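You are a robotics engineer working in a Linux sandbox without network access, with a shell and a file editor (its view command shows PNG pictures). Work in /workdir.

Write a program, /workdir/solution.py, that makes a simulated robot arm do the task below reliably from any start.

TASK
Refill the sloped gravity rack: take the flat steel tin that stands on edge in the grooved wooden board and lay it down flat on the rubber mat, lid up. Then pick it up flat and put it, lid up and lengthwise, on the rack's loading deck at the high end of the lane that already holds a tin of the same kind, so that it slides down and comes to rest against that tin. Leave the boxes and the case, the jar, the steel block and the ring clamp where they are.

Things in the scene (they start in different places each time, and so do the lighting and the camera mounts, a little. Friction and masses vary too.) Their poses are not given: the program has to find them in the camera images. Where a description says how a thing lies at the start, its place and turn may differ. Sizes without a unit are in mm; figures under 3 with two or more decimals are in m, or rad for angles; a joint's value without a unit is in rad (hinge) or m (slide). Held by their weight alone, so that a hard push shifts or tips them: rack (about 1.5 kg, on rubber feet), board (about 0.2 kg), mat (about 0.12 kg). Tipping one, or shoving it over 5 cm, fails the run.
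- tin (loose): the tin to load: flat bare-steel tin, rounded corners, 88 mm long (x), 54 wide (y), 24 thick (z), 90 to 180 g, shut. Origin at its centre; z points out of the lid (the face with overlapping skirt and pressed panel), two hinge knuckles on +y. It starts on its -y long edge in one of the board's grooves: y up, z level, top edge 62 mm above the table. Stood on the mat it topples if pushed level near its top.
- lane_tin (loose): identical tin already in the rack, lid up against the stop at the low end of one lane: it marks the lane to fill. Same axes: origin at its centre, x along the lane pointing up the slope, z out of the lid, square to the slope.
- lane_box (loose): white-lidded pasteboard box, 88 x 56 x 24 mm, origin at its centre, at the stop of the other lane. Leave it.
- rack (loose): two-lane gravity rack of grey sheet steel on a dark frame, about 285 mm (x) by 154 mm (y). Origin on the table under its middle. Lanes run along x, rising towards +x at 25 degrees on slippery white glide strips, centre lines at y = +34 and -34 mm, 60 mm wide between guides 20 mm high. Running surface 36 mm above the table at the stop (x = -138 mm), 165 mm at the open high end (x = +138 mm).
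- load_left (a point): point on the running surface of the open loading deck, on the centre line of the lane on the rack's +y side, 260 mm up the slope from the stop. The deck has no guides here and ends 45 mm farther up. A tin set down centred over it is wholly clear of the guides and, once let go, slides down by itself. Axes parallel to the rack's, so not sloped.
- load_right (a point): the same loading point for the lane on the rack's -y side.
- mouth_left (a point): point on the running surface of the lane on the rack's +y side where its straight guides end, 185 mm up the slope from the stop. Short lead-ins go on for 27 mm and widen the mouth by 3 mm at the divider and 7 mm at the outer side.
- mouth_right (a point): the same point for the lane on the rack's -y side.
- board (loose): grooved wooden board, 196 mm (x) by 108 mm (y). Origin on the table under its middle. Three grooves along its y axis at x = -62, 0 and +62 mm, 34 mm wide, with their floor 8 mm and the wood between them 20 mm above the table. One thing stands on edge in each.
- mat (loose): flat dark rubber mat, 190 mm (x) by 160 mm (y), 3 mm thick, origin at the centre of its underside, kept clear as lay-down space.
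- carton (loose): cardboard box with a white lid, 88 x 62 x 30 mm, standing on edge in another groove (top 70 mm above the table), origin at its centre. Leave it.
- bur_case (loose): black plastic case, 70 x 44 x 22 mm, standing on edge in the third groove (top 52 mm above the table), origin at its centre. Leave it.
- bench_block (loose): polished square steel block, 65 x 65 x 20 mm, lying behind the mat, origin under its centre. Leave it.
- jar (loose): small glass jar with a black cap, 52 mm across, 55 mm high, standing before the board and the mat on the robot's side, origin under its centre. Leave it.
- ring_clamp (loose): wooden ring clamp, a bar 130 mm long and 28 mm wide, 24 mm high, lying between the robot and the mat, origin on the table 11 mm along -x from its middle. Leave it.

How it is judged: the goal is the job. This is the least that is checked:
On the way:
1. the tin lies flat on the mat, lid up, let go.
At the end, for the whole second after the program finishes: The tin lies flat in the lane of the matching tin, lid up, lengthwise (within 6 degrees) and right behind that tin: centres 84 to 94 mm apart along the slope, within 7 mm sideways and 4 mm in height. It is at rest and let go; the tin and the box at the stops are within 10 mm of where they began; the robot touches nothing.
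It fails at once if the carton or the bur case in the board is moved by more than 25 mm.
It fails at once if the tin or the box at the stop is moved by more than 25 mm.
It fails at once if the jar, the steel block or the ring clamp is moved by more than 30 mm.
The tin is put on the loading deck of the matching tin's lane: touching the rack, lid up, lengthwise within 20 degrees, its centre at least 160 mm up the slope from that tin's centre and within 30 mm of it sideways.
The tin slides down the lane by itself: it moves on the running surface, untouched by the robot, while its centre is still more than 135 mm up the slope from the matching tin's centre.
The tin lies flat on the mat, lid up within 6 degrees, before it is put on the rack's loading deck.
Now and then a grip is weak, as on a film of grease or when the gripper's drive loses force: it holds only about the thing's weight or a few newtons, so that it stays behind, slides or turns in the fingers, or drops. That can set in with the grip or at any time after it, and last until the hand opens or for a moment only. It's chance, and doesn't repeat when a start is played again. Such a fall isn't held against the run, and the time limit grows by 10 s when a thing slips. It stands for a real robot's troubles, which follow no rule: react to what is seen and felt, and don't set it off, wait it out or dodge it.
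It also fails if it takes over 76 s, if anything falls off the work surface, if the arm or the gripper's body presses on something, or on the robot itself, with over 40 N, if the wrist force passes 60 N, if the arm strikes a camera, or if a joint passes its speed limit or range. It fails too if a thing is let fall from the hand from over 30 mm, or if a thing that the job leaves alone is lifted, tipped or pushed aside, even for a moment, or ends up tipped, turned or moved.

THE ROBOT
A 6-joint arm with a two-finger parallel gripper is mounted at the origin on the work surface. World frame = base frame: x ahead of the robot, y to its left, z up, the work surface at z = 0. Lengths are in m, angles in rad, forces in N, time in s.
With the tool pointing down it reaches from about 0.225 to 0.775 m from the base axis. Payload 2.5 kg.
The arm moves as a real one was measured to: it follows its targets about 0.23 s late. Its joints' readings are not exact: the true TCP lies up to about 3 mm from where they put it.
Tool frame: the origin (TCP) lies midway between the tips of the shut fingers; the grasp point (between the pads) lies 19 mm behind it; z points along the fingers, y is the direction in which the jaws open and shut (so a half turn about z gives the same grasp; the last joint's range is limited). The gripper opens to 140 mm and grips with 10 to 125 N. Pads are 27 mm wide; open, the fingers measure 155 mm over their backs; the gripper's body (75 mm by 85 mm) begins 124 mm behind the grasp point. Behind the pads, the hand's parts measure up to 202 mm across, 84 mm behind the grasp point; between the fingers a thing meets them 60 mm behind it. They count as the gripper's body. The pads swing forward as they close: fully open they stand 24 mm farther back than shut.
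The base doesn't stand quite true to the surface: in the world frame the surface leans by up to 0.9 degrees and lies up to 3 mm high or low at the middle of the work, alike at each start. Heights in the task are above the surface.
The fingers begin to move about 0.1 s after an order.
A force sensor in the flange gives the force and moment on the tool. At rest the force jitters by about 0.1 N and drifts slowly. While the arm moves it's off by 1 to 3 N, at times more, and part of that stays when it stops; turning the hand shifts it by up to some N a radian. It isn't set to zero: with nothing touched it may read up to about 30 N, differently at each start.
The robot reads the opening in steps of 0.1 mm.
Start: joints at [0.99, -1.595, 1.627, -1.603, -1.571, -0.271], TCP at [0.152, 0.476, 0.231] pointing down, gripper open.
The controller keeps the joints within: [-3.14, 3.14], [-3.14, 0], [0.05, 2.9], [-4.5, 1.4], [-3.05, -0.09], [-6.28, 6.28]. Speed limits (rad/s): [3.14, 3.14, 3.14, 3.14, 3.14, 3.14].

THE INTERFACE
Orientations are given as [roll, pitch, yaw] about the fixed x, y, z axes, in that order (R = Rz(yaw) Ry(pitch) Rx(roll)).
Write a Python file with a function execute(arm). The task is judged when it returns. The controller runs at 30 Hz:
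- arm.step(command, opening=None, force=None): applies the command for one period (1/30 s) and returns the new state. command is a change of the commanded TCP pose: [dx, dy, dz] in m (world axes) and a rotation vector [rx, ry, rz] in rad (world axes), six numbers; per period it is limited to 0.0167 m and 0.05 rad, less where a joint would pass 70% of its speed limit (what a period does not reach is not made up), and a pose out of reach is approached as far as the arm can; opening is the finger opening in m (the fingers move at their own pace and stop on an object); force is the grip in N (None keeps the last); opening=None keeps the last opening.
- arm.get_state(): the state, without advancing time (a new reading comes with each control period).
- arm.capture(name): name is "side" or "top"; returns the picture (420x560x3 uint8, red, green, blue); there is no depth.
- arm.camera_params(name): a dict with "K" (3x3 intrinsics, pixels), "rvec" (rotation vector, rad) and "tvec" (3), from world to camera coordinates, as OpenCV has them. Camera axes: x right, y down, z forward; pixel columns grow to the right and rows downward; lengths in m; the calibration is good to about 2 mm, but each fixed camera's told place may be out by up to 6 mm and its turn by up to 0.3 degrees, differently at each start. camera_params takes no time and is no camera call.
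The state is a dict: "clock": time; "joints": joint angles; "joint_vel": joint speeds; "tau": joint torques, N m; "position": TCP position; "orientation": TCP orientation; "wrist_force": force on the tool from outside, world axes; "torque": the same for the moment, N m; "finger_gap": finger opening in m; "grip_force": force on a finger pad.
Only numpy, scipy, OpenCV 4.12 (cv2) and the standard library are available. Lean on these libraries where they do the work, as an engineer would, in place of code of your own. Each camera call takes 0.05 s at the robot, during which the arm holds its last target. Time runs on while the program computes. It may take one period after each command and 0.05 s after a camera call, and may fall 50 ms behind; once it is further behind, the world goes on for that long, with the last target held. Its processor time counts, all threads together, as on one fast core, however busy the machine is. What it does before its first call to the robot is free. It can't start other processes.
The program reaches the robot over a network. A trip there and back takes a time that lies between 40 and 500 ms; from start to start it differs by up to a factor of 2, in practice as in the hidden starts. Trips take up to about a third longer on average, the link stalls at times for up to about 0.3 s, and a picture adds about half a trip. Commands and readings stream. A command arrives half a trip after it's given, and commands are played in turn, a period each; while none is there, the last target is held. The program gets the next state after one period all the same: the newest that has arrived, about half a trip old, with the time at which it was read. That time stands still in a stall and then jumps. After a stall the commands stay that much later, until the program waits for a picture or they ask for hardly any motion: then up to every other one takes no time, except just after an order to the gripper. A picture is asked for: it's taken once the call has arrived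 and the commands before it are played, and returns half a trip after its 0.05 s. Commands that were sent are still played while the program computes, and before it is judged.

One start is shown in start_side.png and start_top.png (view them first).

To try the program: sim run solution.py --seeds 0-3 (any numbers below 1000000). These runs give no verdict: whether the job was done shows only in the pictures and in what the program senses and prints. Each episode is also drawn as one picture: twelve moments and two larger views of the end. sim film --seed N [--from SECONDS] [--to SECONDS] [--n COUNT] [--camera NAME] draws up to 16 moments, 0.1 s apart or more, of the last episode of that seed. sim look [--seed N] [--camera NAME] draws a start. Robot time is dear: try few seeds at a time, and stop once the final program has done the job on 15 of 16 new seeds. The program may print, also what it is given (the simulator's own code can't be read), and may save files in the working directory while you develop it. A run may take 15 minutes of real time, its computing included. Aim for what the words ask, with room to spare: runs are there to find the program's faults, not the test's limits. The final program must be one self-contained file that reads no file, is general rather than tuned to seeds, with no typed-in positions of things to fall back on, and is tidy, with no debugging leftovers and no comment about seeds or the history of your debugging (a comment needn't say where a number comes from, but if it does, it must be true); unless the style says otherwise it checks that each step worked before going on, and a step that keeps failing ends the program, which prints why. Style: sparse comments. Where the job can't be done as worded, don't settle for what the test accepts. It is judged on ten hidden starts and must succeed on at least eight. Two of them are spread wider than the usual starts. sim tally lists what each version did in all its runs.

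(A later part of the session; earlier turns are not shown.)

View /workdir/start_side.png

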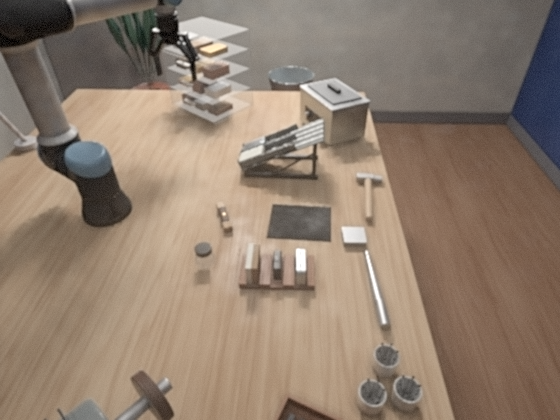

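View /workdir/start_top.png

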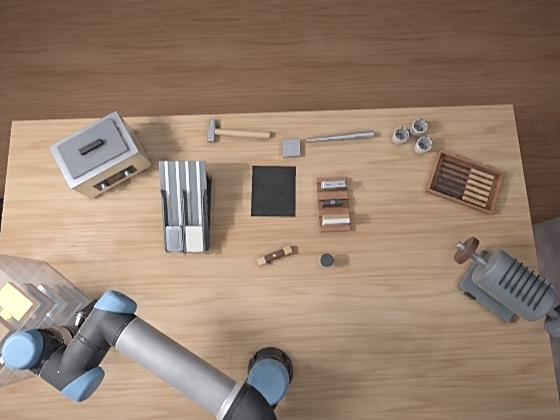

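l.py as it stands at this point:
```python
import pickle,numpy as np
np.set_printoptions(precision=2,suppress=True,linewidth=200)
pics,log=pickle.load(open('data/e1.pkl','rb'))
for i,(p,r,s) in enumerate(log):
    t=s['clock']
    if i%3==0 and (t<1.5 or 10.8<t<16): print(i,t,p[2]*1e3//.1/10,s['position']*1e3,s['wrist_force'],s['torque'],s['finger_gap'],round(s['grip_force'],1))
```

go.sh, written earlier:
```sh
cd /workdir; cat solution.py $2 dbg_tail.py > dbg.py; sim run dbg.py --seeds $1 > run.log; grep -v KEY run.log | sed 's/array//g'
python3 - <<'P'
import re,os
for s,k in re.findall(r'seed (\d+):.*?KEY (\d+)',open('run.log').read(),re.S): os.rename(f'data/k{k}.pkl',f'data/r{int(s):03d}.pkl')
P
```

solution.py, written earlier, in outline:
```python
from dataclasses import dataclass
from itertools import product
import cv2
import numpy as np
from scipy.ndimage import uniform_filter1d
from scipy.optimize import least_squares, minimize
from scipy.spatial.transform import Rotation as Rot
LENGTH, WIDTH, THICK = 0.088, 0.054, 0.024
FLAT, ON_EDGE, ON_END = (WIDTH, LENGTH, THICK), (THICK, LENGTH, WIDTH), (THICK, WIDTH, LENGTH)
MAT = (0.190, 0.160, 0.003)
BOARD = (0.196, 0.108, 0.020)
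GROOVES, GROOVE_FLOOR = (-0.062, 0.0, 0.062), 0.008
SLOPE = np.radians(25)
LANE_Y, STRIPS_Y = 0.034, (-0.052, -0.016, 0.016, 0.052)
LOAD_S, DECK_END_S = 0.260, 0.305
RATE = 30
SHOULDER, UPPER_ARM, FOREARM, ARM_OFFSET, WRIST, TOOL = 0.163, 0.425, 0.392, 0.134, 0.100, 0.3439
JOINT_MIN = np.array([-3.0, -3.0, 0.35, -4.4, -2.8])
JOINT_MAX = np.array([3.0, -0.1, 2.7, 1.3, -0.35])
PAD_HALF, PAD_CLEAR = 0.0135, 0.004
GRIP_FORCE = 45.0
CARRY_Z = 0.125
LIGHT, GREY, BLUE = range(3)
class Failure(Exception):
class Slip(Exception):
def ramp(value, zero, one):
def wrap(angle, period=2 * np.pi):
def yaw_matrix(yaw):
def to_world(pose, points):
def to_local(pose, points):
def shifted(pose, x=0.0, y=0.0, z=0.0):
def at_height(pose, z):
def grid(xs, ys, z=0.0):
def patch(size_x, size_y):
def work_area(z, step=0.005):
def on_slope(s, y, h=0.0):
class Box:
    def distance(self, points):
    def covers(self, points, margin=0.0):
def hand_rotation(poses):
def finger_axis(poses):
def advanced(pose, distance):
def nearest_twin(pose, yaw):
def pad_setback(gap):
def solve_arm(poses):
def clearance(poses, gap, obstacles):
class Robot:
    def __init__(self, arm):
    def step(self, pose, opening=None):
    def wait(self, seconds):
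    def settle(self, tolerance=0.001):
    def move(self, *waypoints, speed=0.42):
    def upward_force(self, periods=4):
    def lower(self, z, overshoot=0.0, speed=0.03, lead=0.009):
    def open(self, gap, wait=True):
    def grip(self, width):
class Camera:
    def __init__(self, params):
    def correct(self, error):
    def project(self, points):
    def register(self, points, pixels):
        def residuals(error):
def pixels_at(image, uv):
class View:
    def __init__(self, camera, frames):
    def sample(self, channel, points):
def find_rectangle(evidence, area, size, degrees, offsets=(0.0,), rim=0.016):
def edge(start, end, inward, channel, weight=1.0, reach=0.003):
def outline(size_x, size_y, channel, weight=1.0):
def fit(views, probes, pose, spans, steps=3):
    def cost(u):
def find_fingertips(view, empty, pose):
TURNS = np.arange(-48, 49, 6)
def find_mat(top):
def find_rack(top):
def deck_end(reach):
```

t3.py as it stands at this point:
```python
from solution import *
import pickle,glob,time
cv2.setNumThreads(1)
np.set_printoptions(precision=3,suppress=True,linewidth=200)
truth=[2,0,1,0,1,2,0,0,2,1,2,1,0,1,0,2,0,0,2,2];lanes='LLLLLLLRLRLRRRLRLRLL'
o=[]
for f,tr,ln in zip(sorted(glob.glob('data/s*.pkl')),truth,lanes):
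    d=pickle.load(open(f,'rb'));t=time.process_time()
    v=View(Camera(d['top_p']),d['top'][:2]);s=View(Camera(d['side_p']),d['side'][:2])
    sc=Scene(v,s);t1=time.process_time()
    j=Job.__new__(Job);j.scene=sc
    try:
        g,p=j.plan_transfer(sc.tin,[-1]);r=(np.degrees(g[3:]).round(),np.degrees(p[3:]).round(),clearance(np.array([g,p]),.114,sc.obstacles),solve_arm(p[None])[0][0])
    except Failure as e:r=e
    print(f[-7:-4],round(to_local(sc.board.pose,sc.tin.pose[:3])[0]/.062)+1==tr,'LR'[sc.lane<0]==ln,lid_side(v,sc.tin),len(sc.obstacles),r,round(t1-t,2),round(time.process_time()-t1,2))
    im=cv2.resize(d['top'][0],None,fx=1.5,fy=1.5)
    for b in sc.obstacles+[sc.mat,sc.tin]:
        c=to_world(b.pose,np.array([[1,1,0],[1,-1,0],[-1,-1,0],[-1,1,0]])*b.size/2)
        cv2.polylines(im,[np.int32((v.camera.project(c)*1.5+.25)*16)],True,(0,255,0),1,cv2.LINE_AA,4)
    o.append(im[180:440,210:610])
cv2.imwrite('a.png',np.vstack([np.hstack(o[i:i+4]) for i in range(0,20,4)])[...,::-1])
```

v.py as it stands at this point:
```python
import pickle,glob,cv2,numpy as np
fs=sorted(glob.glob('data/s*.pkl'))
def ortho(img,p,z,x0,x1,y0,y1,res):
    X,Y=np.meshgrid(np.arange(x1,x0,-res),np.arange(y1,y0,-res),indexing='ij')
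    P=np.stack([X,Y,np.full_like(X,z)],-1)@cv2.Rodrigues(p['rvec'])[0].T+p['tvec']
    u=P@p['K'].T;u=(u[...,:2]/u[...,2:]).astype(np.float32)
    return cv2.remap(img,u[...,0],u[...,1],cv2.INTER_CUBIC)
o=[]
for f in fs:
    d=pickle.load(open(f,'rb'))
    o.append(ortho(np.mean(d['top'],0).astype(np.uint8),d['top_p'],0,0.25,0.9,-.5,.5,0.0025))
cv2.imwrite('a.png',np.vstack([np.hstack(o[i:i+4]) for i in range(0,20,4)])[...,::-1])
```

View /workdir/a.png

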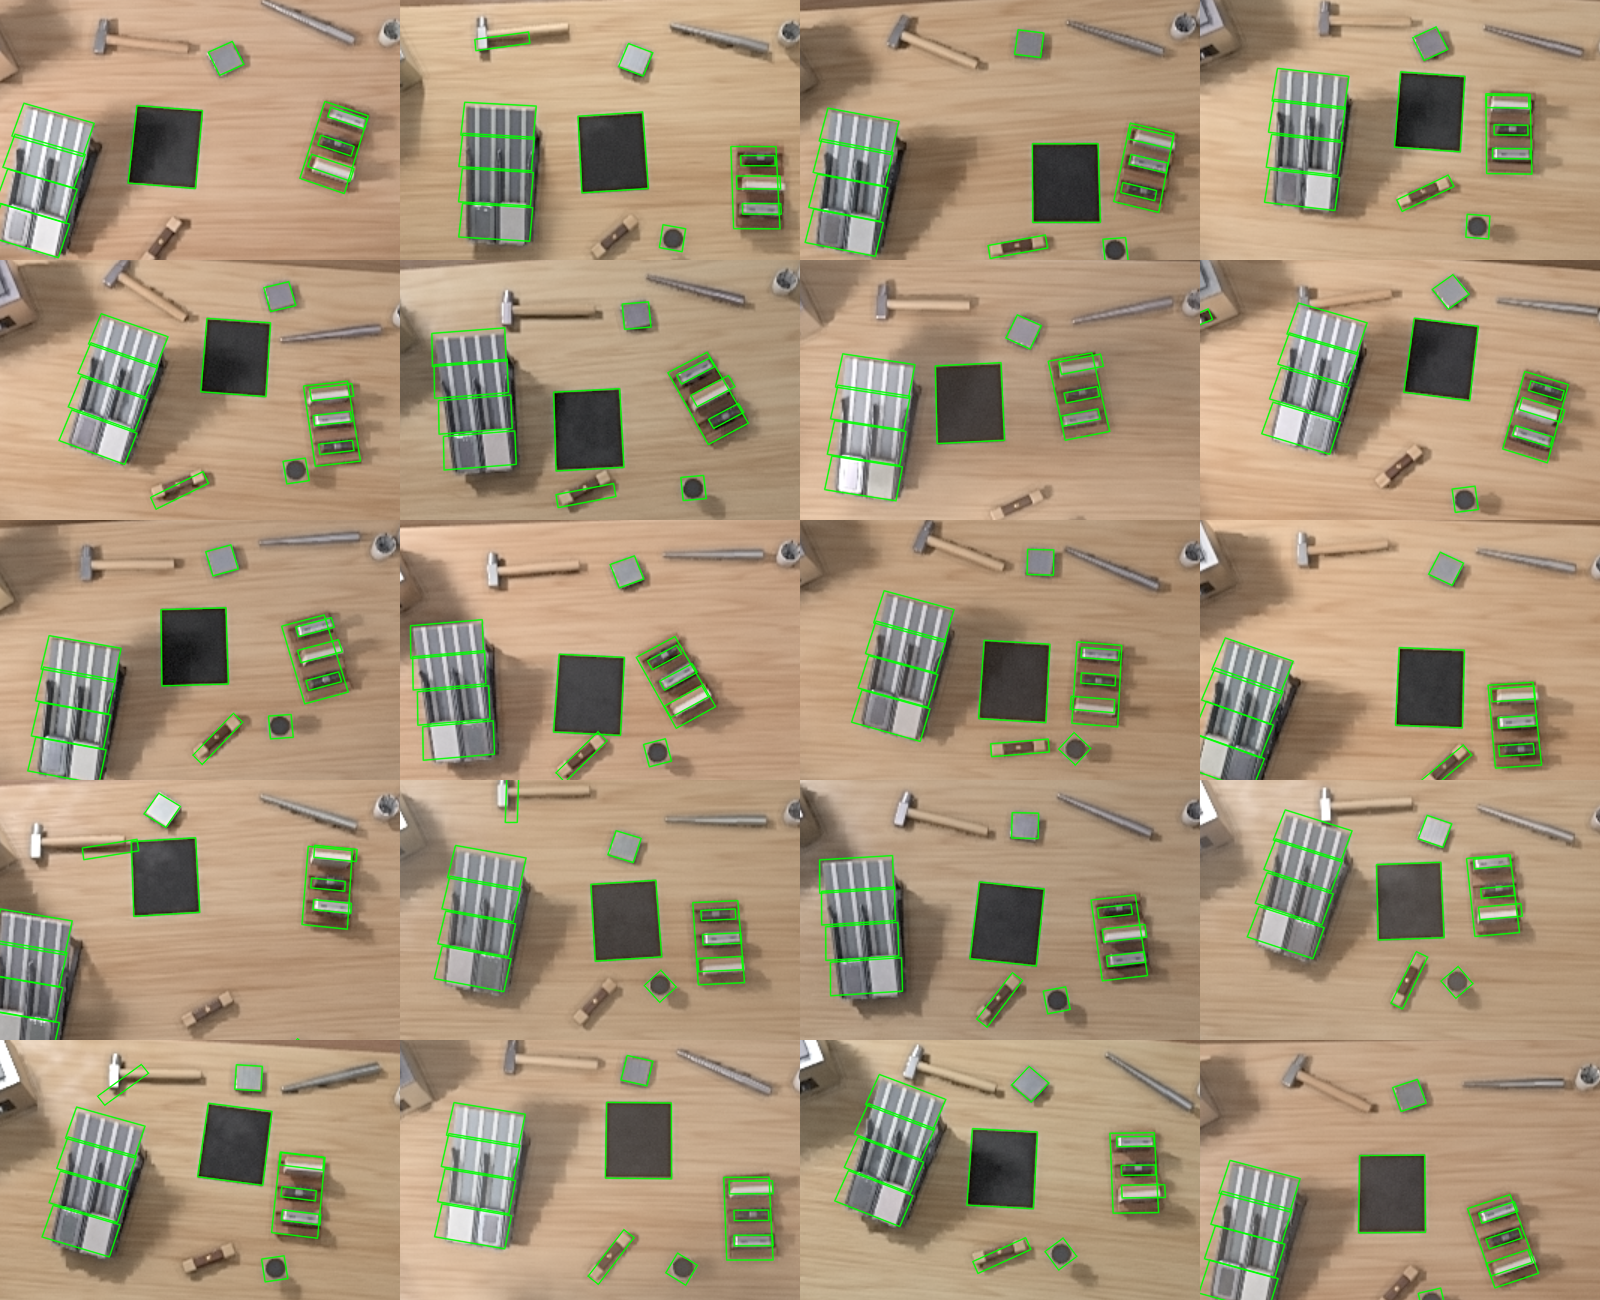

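```bash
cd /workdir; cat > t4.py <<'E'
from solution import *
import pickle,glob,time
np.set_printoptions(precision=3,suppress=True,linewidth=200,floatmode='fixed')
lanes='LLLLLLLRLRLRRRLRLRLL'
for f,ln in zip(sorted(glob.glob('data/s*.pkl')),lanes):
    d=pickle.load(open(f,'rb'))
    v=View(Camera(d['top_p']),d['top'][:2]);sd=View(Camera(d['side_p']),d['side'][:2])
    sc=Scene(v,sd);rack=sc.rack
    s, y = np.meshgrid(np.linspace(0.24, 0.29, 9), STRIPS_Y)
    white = np.median(v.sample(LIGHT, to_world(rack, on_slope(s, y))))
    F=[]
    for lane in ((.034,-.034) if ln=='L' else (-.034,.034)):
        s, y, _ = np.moveaxis(patch(0.07, 0.04), -1, 0);P=to_world(rack, on_slope(s + LENGTH / 2, y + lane, THICK))
        lid=v.sample(LIGHT,P);a,b=lid_values(v,lambda x,y:to_world(rack,on_slope(x+.044,y+lane,THICK)))
        F.append([np.log(np.median(lid)/white),lid.std()/lid.mean(),v.sample(GREY,P).mean(),b/a])
    print(f[-7:-4],np.array(F).T.ravel())
E
python3 t4.py; bash go.sh 0-1
```

```text
000 [-0.298 -0.094  0.111  0.013  0.933  0.875  1.243  1.025]
001 [-0.539 -0.078  0.253  0.024  0.994  0.845  1.139  1.014]
002 [-0.628 -0.149  0.105  0.012  0.942  0.895  1.248  1.023]
003 [-0.596 -0.103  0.096  0.013  0.894  0.847  1.275  1.021]
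004 [-0.446 -0.105  0.102  0.014  0.941  0.885  1.252  1.027]
005 [-0.646 -0.182  0.242  0.028  0.955  0.717  1.352  1.026]
006 [-0.018 -0.270  0.057  0.036  0.815  0.657  1.042  1.026]
007 [-0.375 -0.083  0.096  0.015  0.970  0.920  1.190  1.025]
008 [-0.341 -0.121  0.085  0.012  1.006  0.800  1.107  1.019]
009 [-0.577 -0.093  0.121  0.019  0.982  0.881  1.107  1.023]
010 [-0.576 -0.159  0.106  0.012  0.923  0.752  1.269  1.029]
011 [-0.654 -0.130  0.077  0.015  1.073  0.826  0.995  1.024]
012 [-0.561 -0.174  0.220  0.046  0.906  0.813  1.207  1.023]
013 [-0.570 -0.150  0.153  0.025  0.887  0.786  1.119  1.020]
014 [-0.571 -0.173  0.155  0.021  0.947  0.818  1.173  1.031]
015 [-0.502 -0.125  0.149  0.029  0.771  0.789  1.016  1.026]
016 [-0.631 -0.184  0.184  0.016  1.004  0.830  1.251  1.028]
017 [-0.324 -0.042  0.148  0.011  0.883  0.765  1.401  1.019]
018 [-0.660 -0.155  0.095  0.013  0.916  0.731  1.101  1.025]
019 [-0.610 -0.116  0.177  0.018  0.862  0.835  1.493  1.020]
seed 0: ran (31.31 s, 0.54 s of it while the program computed)
  peaks (forces smoothed over 0.04 s; joint_speed as a share of its limit): {'wrist_N': 20.97, 'joint_speed': 0.48}
  printed:
      2.9 find_fingertips (([0.58  , 0.2424, 0.24  ]), ([-0.16, -0.75]))
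      3.0 find_fingertips (([0.58  , 0.2424, 0.24  ]), ([-0.99, -0.51]))
      5.4 find_fingertips (([ 0.64 , -0.345,  0.2  ]), ([-0.08,  0.51]))
      5.6 find_fingertips (([ 0.64 , -0.345,  0.2  ]), ([-0.75,  0.91]))
      5.8 __init__ mat [ 0.5369  0.0533 -0.0005 -0.1027] rack [ 0.4443  0.3108  0.001  -0.2987] lane 0.034 tin [ 0.5841 -0.3756  0.0552 -0.3532] n 10
      5.8 lid_side -1
      5.9 plan_transfer (([ 0.5878, -0.377 ,  0.0227, -0.3532,  0.7854]), ([ 0.5318,  0.0552,  0.0076, -0.3532, -0.7854]))
      8.5 lower (False, 0.8)
      9.0 grip (0.086072, 48)
     14.2 lower (True, 0.5)
     17.1 find_tin Box(pose=([ 0.5414,  0.0514,  0.0235, -0.3375]), size=(0.054, 0.088, 0.024))
     17.1 lid_values 1.3228998
     20.7 lower (False, 0.8)
     21.1 grip (0.052084, 47)
     26.3 lower (True, 0.5)
    Done: the tin rests against the one in its lane.
seed 1: ran (32.44 s, 0.58 s of it while the program computed)
  peaks (forces smoothed over 0.04 s; joint_speed as a share of its limit): {'wrist_N': 21.83, 'joint_speed': 0.46}
  printed:
      3.2 find_fingertips (([0.5884, 0.0827, 0.27  ]), ([-2.84,  2.49]))
      3.4 find_fingertips (([0.5884, 0.0827, 0.27  ]), ([-1.9 ,  3.67]))
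      5.6 find_fingertips (([ 0.55 , -0.375,  0.17 ]), ([-0.67,  0.24]))
      5.7 find_fingertips (([ 0.55 , -0.375,  0.17 ]), ([ 1.93, -2.84]))
      6.0 __init__ mat [ 0.5264 -0.0508  0.0032  0.0254] rack [ 0.4683  0.2026  0.0066 -0.0907] lane 0.034 tin [ 0.3711 -0.3803  0.057  -0.0795] n 10
      6.0 lid_side -1
      6.1 plan_transfer (([ 0.375 , -0.3806,  0.0245, -0.0795,  0.7854]), ([ 0.5209, -0.0504,  0.0113, -0.0795, -0.7854]))
      8.9 lower (False, 0.9)
      9.4 grip (0.086072, 47)
     14.8 lower (True, -3.1)
     17.6 find_tin Box(pose=([ 0.531 , -0.052 ,  0.0272, -0.0733]), size=(0.054, 0.088, 0.024))
     17.6 lid_values 1.1374401
     21.9 lower (False, 0.9)
     22.3 grip (0.051852, 46)
     27.8 lower (True, -0.9)
    Done: the tin rests against the one in its lane.
seed 0 drawn, picture: /workdir/pics/film_25_0.png
seed 1 drawn, picture: /workdir/pics/film_25_1.png
2 run
```

View /workdir/pics/film_25_1.png

```bash
cd /workdir; cat > l.py <<'E'
import pickle,numpy as np,sys
np.set_printoptions(precision=1,suppress=True,linewidth=200)
P,pics,log=pickle.load(open('data/r%03d.pkl'%int(sys.argv[1]),'rb'))
for i,(s,p) in enumerate(log):
    t=s['clock']
    if i%int(sys.argv[4])==0 and float(sys.argv[2])<t<float(sys.argv[3]): print('%.2f %.1f'%(t,p[2]*1e3),s['position']*1e3,s['wrist_force'],s['torque']*10,round(s['finger_gap']*1e3,1),round(s['grip_force'],1))
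E
python3 l.py 1 13.7 15.4 2; python3 l.py 1 26.7 28.3 2; sim film --seed 1 --from 27.4 --to 29 --n 9 --camera side; sim tally
```

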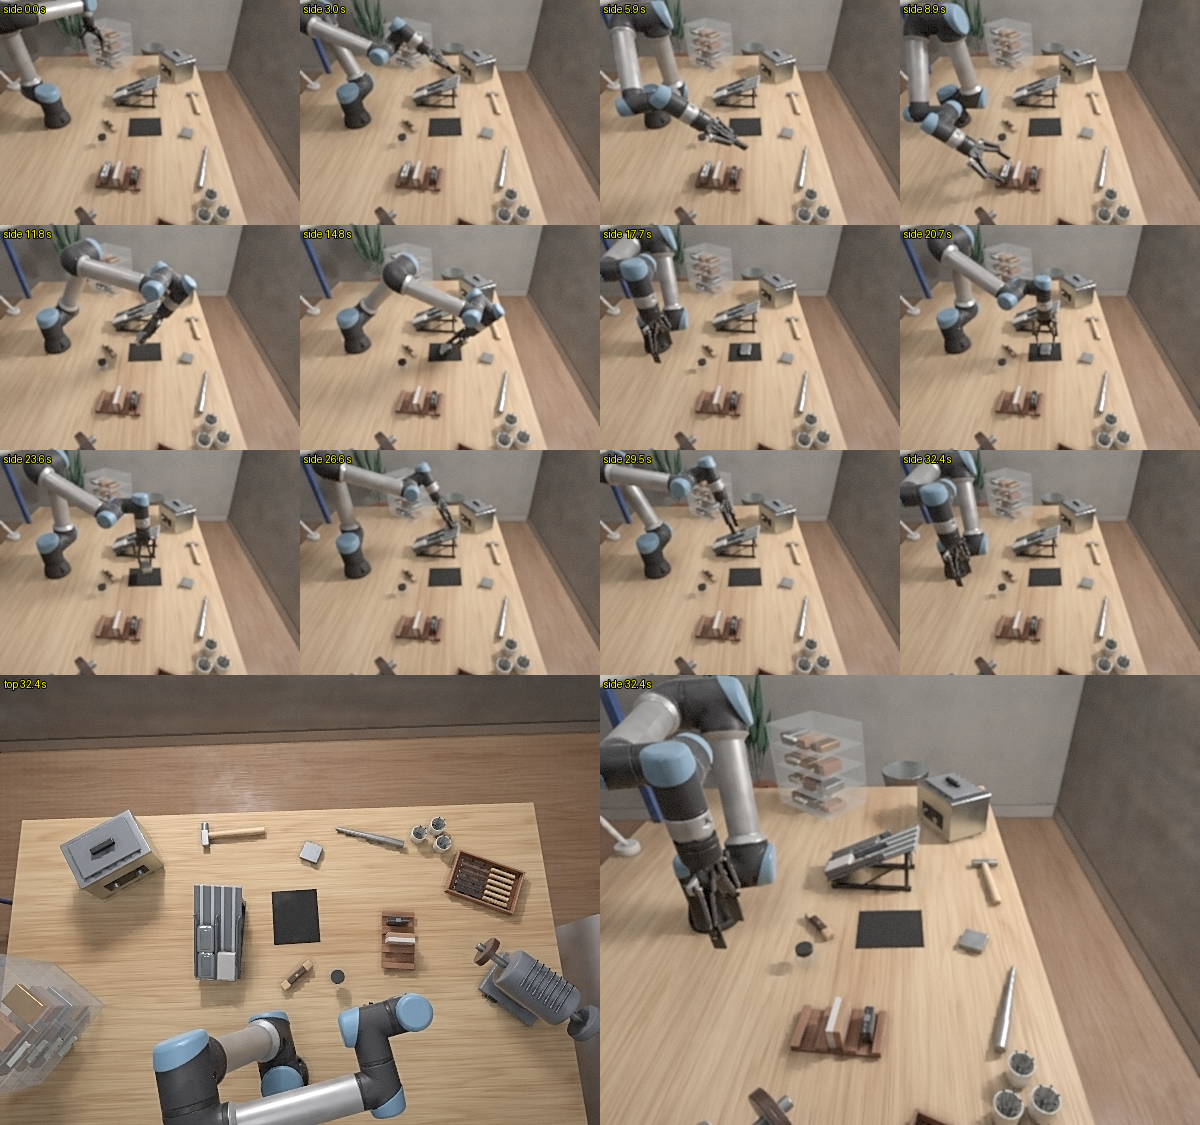

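```text
13.72 12.3 [520.9 -50.4  17.5] [-1.3 -7.3 -3.9] [ -2.2 -16.1  -0.6] 86.1 47.5
13.78 11.6 [520.9 -50.4  16. ] [-0.7 -7.2 -4. ] [ -2.3 -16.1  -0.7] 86.1 47.5
13.85 10.8 [520.9 -50.4  14.7] [-0.5 -6.7 -4.4] [ -2.3 -16.1  -0.7] 86.1 47.5
13.92 10.1 [520.9 -50.4  13.6] [-1.  -6.8 -3.9] [ -2.2 -16.   -0.7] 86.1 47.5
13.98 9.4 [520.9 -50.4  12.6] [-0.8 -6.8 -3.4] [ -2.3 -16.   -0.6] 86.1 47.5
14.05 8.6 [520.9 -50.4  11.8] [-0.6 -7.2 -3.4] [ -2.3 -16.1  -0.7] 86.1 47.5
14.12 7.9 [520.9 -50.4  11. ] [-0.6 -7.3 -3.7] [ -2.4 -16.1  -0.7] 86.1 47.5
14.18 7.2 [520.9 -50.4  10.2] [ 0.1 -7.4 -2.9] [ -2.4 -16.   -0.8] 86.1 47.5
14.25 6.4 [520.9 -50.4   9.5] [-0.6 -7.2 -2.9] [ -2.3 -16.2  -0.7] 86.1 47.5
14.32 5.7 [520.9 -50.4   8.7] [-1.2 -7.2 -3.6] [ -2.3 -16.1  -0.6] 86.1 47.5
14.38 5.0 [520.9 -50.4   8.3] [ 0.9 -7.8  7. ] [ 2.9  2.4 -1. ] 86.1 48.2
14.45 7.4 [520.9 -50.4   8.1] [ 1.8 -7.8 15. ] [ 6.9 17.7 -1.4] 86.1 48.7
14.52 7.4 [521.  -50.4   8. ] [ 3.  -7.9 20.9] [10.2 29.5 -1.8] 86.1 49.1
14.58 7.4 [521.  -50.4   8. ] [ 1.5 -7.6 16.7] [ 8.5 23.3 -1.6] 86.1 48.8
14.65 7.4 [520.9 -50.4   8.1] [ 1.1 -7.8 14.2] [ 7.3 18.9 -1.5] 86.1 48.6
14.72 7.4 [520.9 -50.4   8.2] [ 0.7 -7.6 12.2] [ 6.2 15.3 -1.3] 86.1 48.5
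14.78 7.4 [520.9 -50.4   8.2] [ 0.7 -7.6 11.3] [ 5.5 13.1 -1.3] 86.1 48.4
14.85 7.4 [520.9 -50.4   8.2] [ 0.4 -7.4 10.5] [ 5.2 11.6 -1.3] 86.1 48.4
14.92 7.4 [520.9 -50.4   8.2] [ 0.6 -7.2  9.9] [ 5.1 10.9 -1.2] 86.1 48.4
14.98 7.4 [520.9 -50.4   8.2] [ 0.8 -7.1  9.8] [ 4.9 10.  -1.1] 86.1 48.3
15.05 7.4 [521.  -50.4   7.8] [-0.8 -6.8 -2.7] [ -2.2 -14.1  -0.7] 94.0 0.0
15.12 7.4 [520.9 -50.4   7.4] [-1.3 -7.4 -2.2] [ -2.1 -13.6  -0.7] 110.0 0.0
15.18 8.6 [520.9 -50.4   7.4] [-1.1 -7.6 -2.4] [ -2.2 -13.3  -0.6] 111.9 0.0
15.25 14.6 [520.9 -50.4   7.4] [-1.1 -7.3 -2.6] [ -2.1 -13.3  -0.7] 111.9 0.0
15.32 25.5 [520.8 -50.4   7.5] [-0.9 -7.2 -3. ] [ -2.2 -13.7  -0.6] 111.9 0.0
15.38 41.1 [520.8 -50.3   8.8] [-0.4 -8.1 -3. ] [ -2.2 -14.2  -0.6] 111.9 0.0
26.74 158.1 [567.9 228.7 165.3] [-4.3 -7.7 -5. ] [ 1.3 10.1 -1.5] 51.9 46.0
26.81 156.3 [567.9 228.7 163.6] [-4.2 -7.6 -4.7] [ 1.4 10.2 -1.5] 51.9 46.0
26.88 155.6 [567.9 228.7 161.8] [-4.6 -6.9 -4.8] [ 1.4 10.2 -1.2] 51.9 46.0
26.94 154.8 [567.9 228.7 160. ] [-4.6 -6.9 -5.6] [ 1.4 10.3 -1.5] 51.9 46.0
27.01 154.1 [567.8 228.7 158.4] [-4.4 -6.8 -5.6] [ 1.4 10.5 -1.4] 51.9 46.0
27.07 153.4 [567.8 228.7 157.1] [-4.  -6.7 -5.4] [ 1.4 10.3 -1.4] 51.9 46.0
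27.14 152.6 [567.8 228.7 156. ] [-4.2 -7.5 -5.5] [ 1.3 10.3 -1.4] 51.9 46.0
27.21 151.9 [567.8 228.7 155.1] [-4.1 -7.6 -5.7] [ 1.3 10.3 -1.4] 51.9 46.0
27.27 151.2 [567.9 228.7 154.2] [-3.8 -7.  -5.7] [ 1.3 10.3 -1.4] 51.9 46.0
27.34 150.4 [567.9 228.7 153.4] [-4.5 -7.1 -4.5] [ 1.4  9.5 -1.3] 51.9 46.1
27.41 149.7 [568.1 228.8 153.1] [-9.7 -7.1  3.1] [ 0.7 12.4 -1.6] 51.9 46.8
27.48 152.2 [568.3 228.9 153. ] [-13.3  -7.6   9. ] [ 0.2 15.5 -1.9] 51.9 47.4
27.54 152.2 [568.5 229.1 152.9] [-15.6  -7.9  13.6] [-0.2 17.9 -2.1] 51.9 47.9
27.61 152.2 [568.5 229.1 153. ] [-13.8  -7.9  10.5] [-0.1 16.1 -2.2] 51.9 47.6
27.68 152.2 [568.4 229.  153.1] [-12.   -8.    7.9] [ 0.4 14.  -2. ] 51.9 47.3
27.74 152.2 [568.4 229.  153.1] [-11.1  -7.7   6.8] [ 0.9 12.5 -1.7] 51.9 47.1
27.81 152.2 [568.4 229.  153.2] [-10.3  -7.1   5.6] [ 1.2 11.5 -1.6] 51.9 47.0
27.87 152.2 [568.3 229.  153.2] [-9.9 -7.1  4.6] [ 1.7 10.7 -1.4] 51.9 47.0
27.94 152.2 [568.3 229.  153.2] [-9.2 -6.8  4.5] [ 1.9 10.2 -1.3] 51.9 46.9
28.01 152.2 [568.3 229.  153.2] [-9.1 -6.9  4.2] [ 2.  10.  -1.3] 51.9 46.9
28.07 152.2 [568.2 228.9 152.8] [-4.  -7.3 -4.6] [ 1.   8.7 -1.5] 57.8 0.0
28.14 152.2 [567.9 228.7 152.3] [-4.  -7.3 -4.2] [ 1.1  8.8 -1.4] 76.3 0.0
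28.21 152.2 [568.  228.7 152.2] [-3.7 -6.9 -4.3] [ 1.2  8.6 -1.4] 79.9 0.0
28.27 152.2 [568.  228.7 152.2] [-3.9 -7.3 -4.5] [ 1.2  8.7 -1.4] 80.0 0.0
picture: /workdir/pics/part_0_1.png
version 1, grab.py: 2 runs, on seeds 0-1; peak wrist force 0 N, highest fall 0 mm, largest shift of a thing to be left alone 0 mm
version 2, grab.py: 20 runs, on seeds 0-19; peak wrist force 0 N, highest fall 0 mm, largest shift of a thing to be left alone 0 mm
version 3, e1.py: 1 runs, on seeds 0; peak wrist force 6 N, highest fall 0 mm, largest shift of a thing to be left alone 0 mm
version 4, dbg.py: 2 runs, on seeds 0-1; peak wrist force 22 N, highest fall 6 mm, largest shift of a thing to be left alone 3 mm
The program as it stands hasn't run.
```

```bash
cd /workdir; cat > d.py <<'E'
import pickle,numpy as np,sys,cv2
o=[]
for s in sys.argv[1:]:
    P,pics,log=pickle.load(open('data/r%03d.pkl'%int(s),'rb'))
    t=[p[3].astype(np.float32) for p in pics if p[0]=='top'];a=(t[0]+t[1])/2;b=(t[-1]+t[-2])/2
    b*=np.median(a[140:280,130:410])/np.median(b[140:280,130:410])
    o.append(np.hstack([np.clip(x,0,255)[140:290,120:400] for x in(b,128+2*(b-a))]))
cv2.imwrite('a.png',cv2.resize(np.vstack(o),None,fx=3,fy=3,interpolation=cv2.INTER_CUBIC)[...,::-1])
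E
python3 d.py 0 1
```

View /workdir/a.png

```text
[ WARN:0@0.174] global loadsave.cpp:1063 imwrite_ Unsupported depth image for selected encoder is fallbacked to CV_8U.
```

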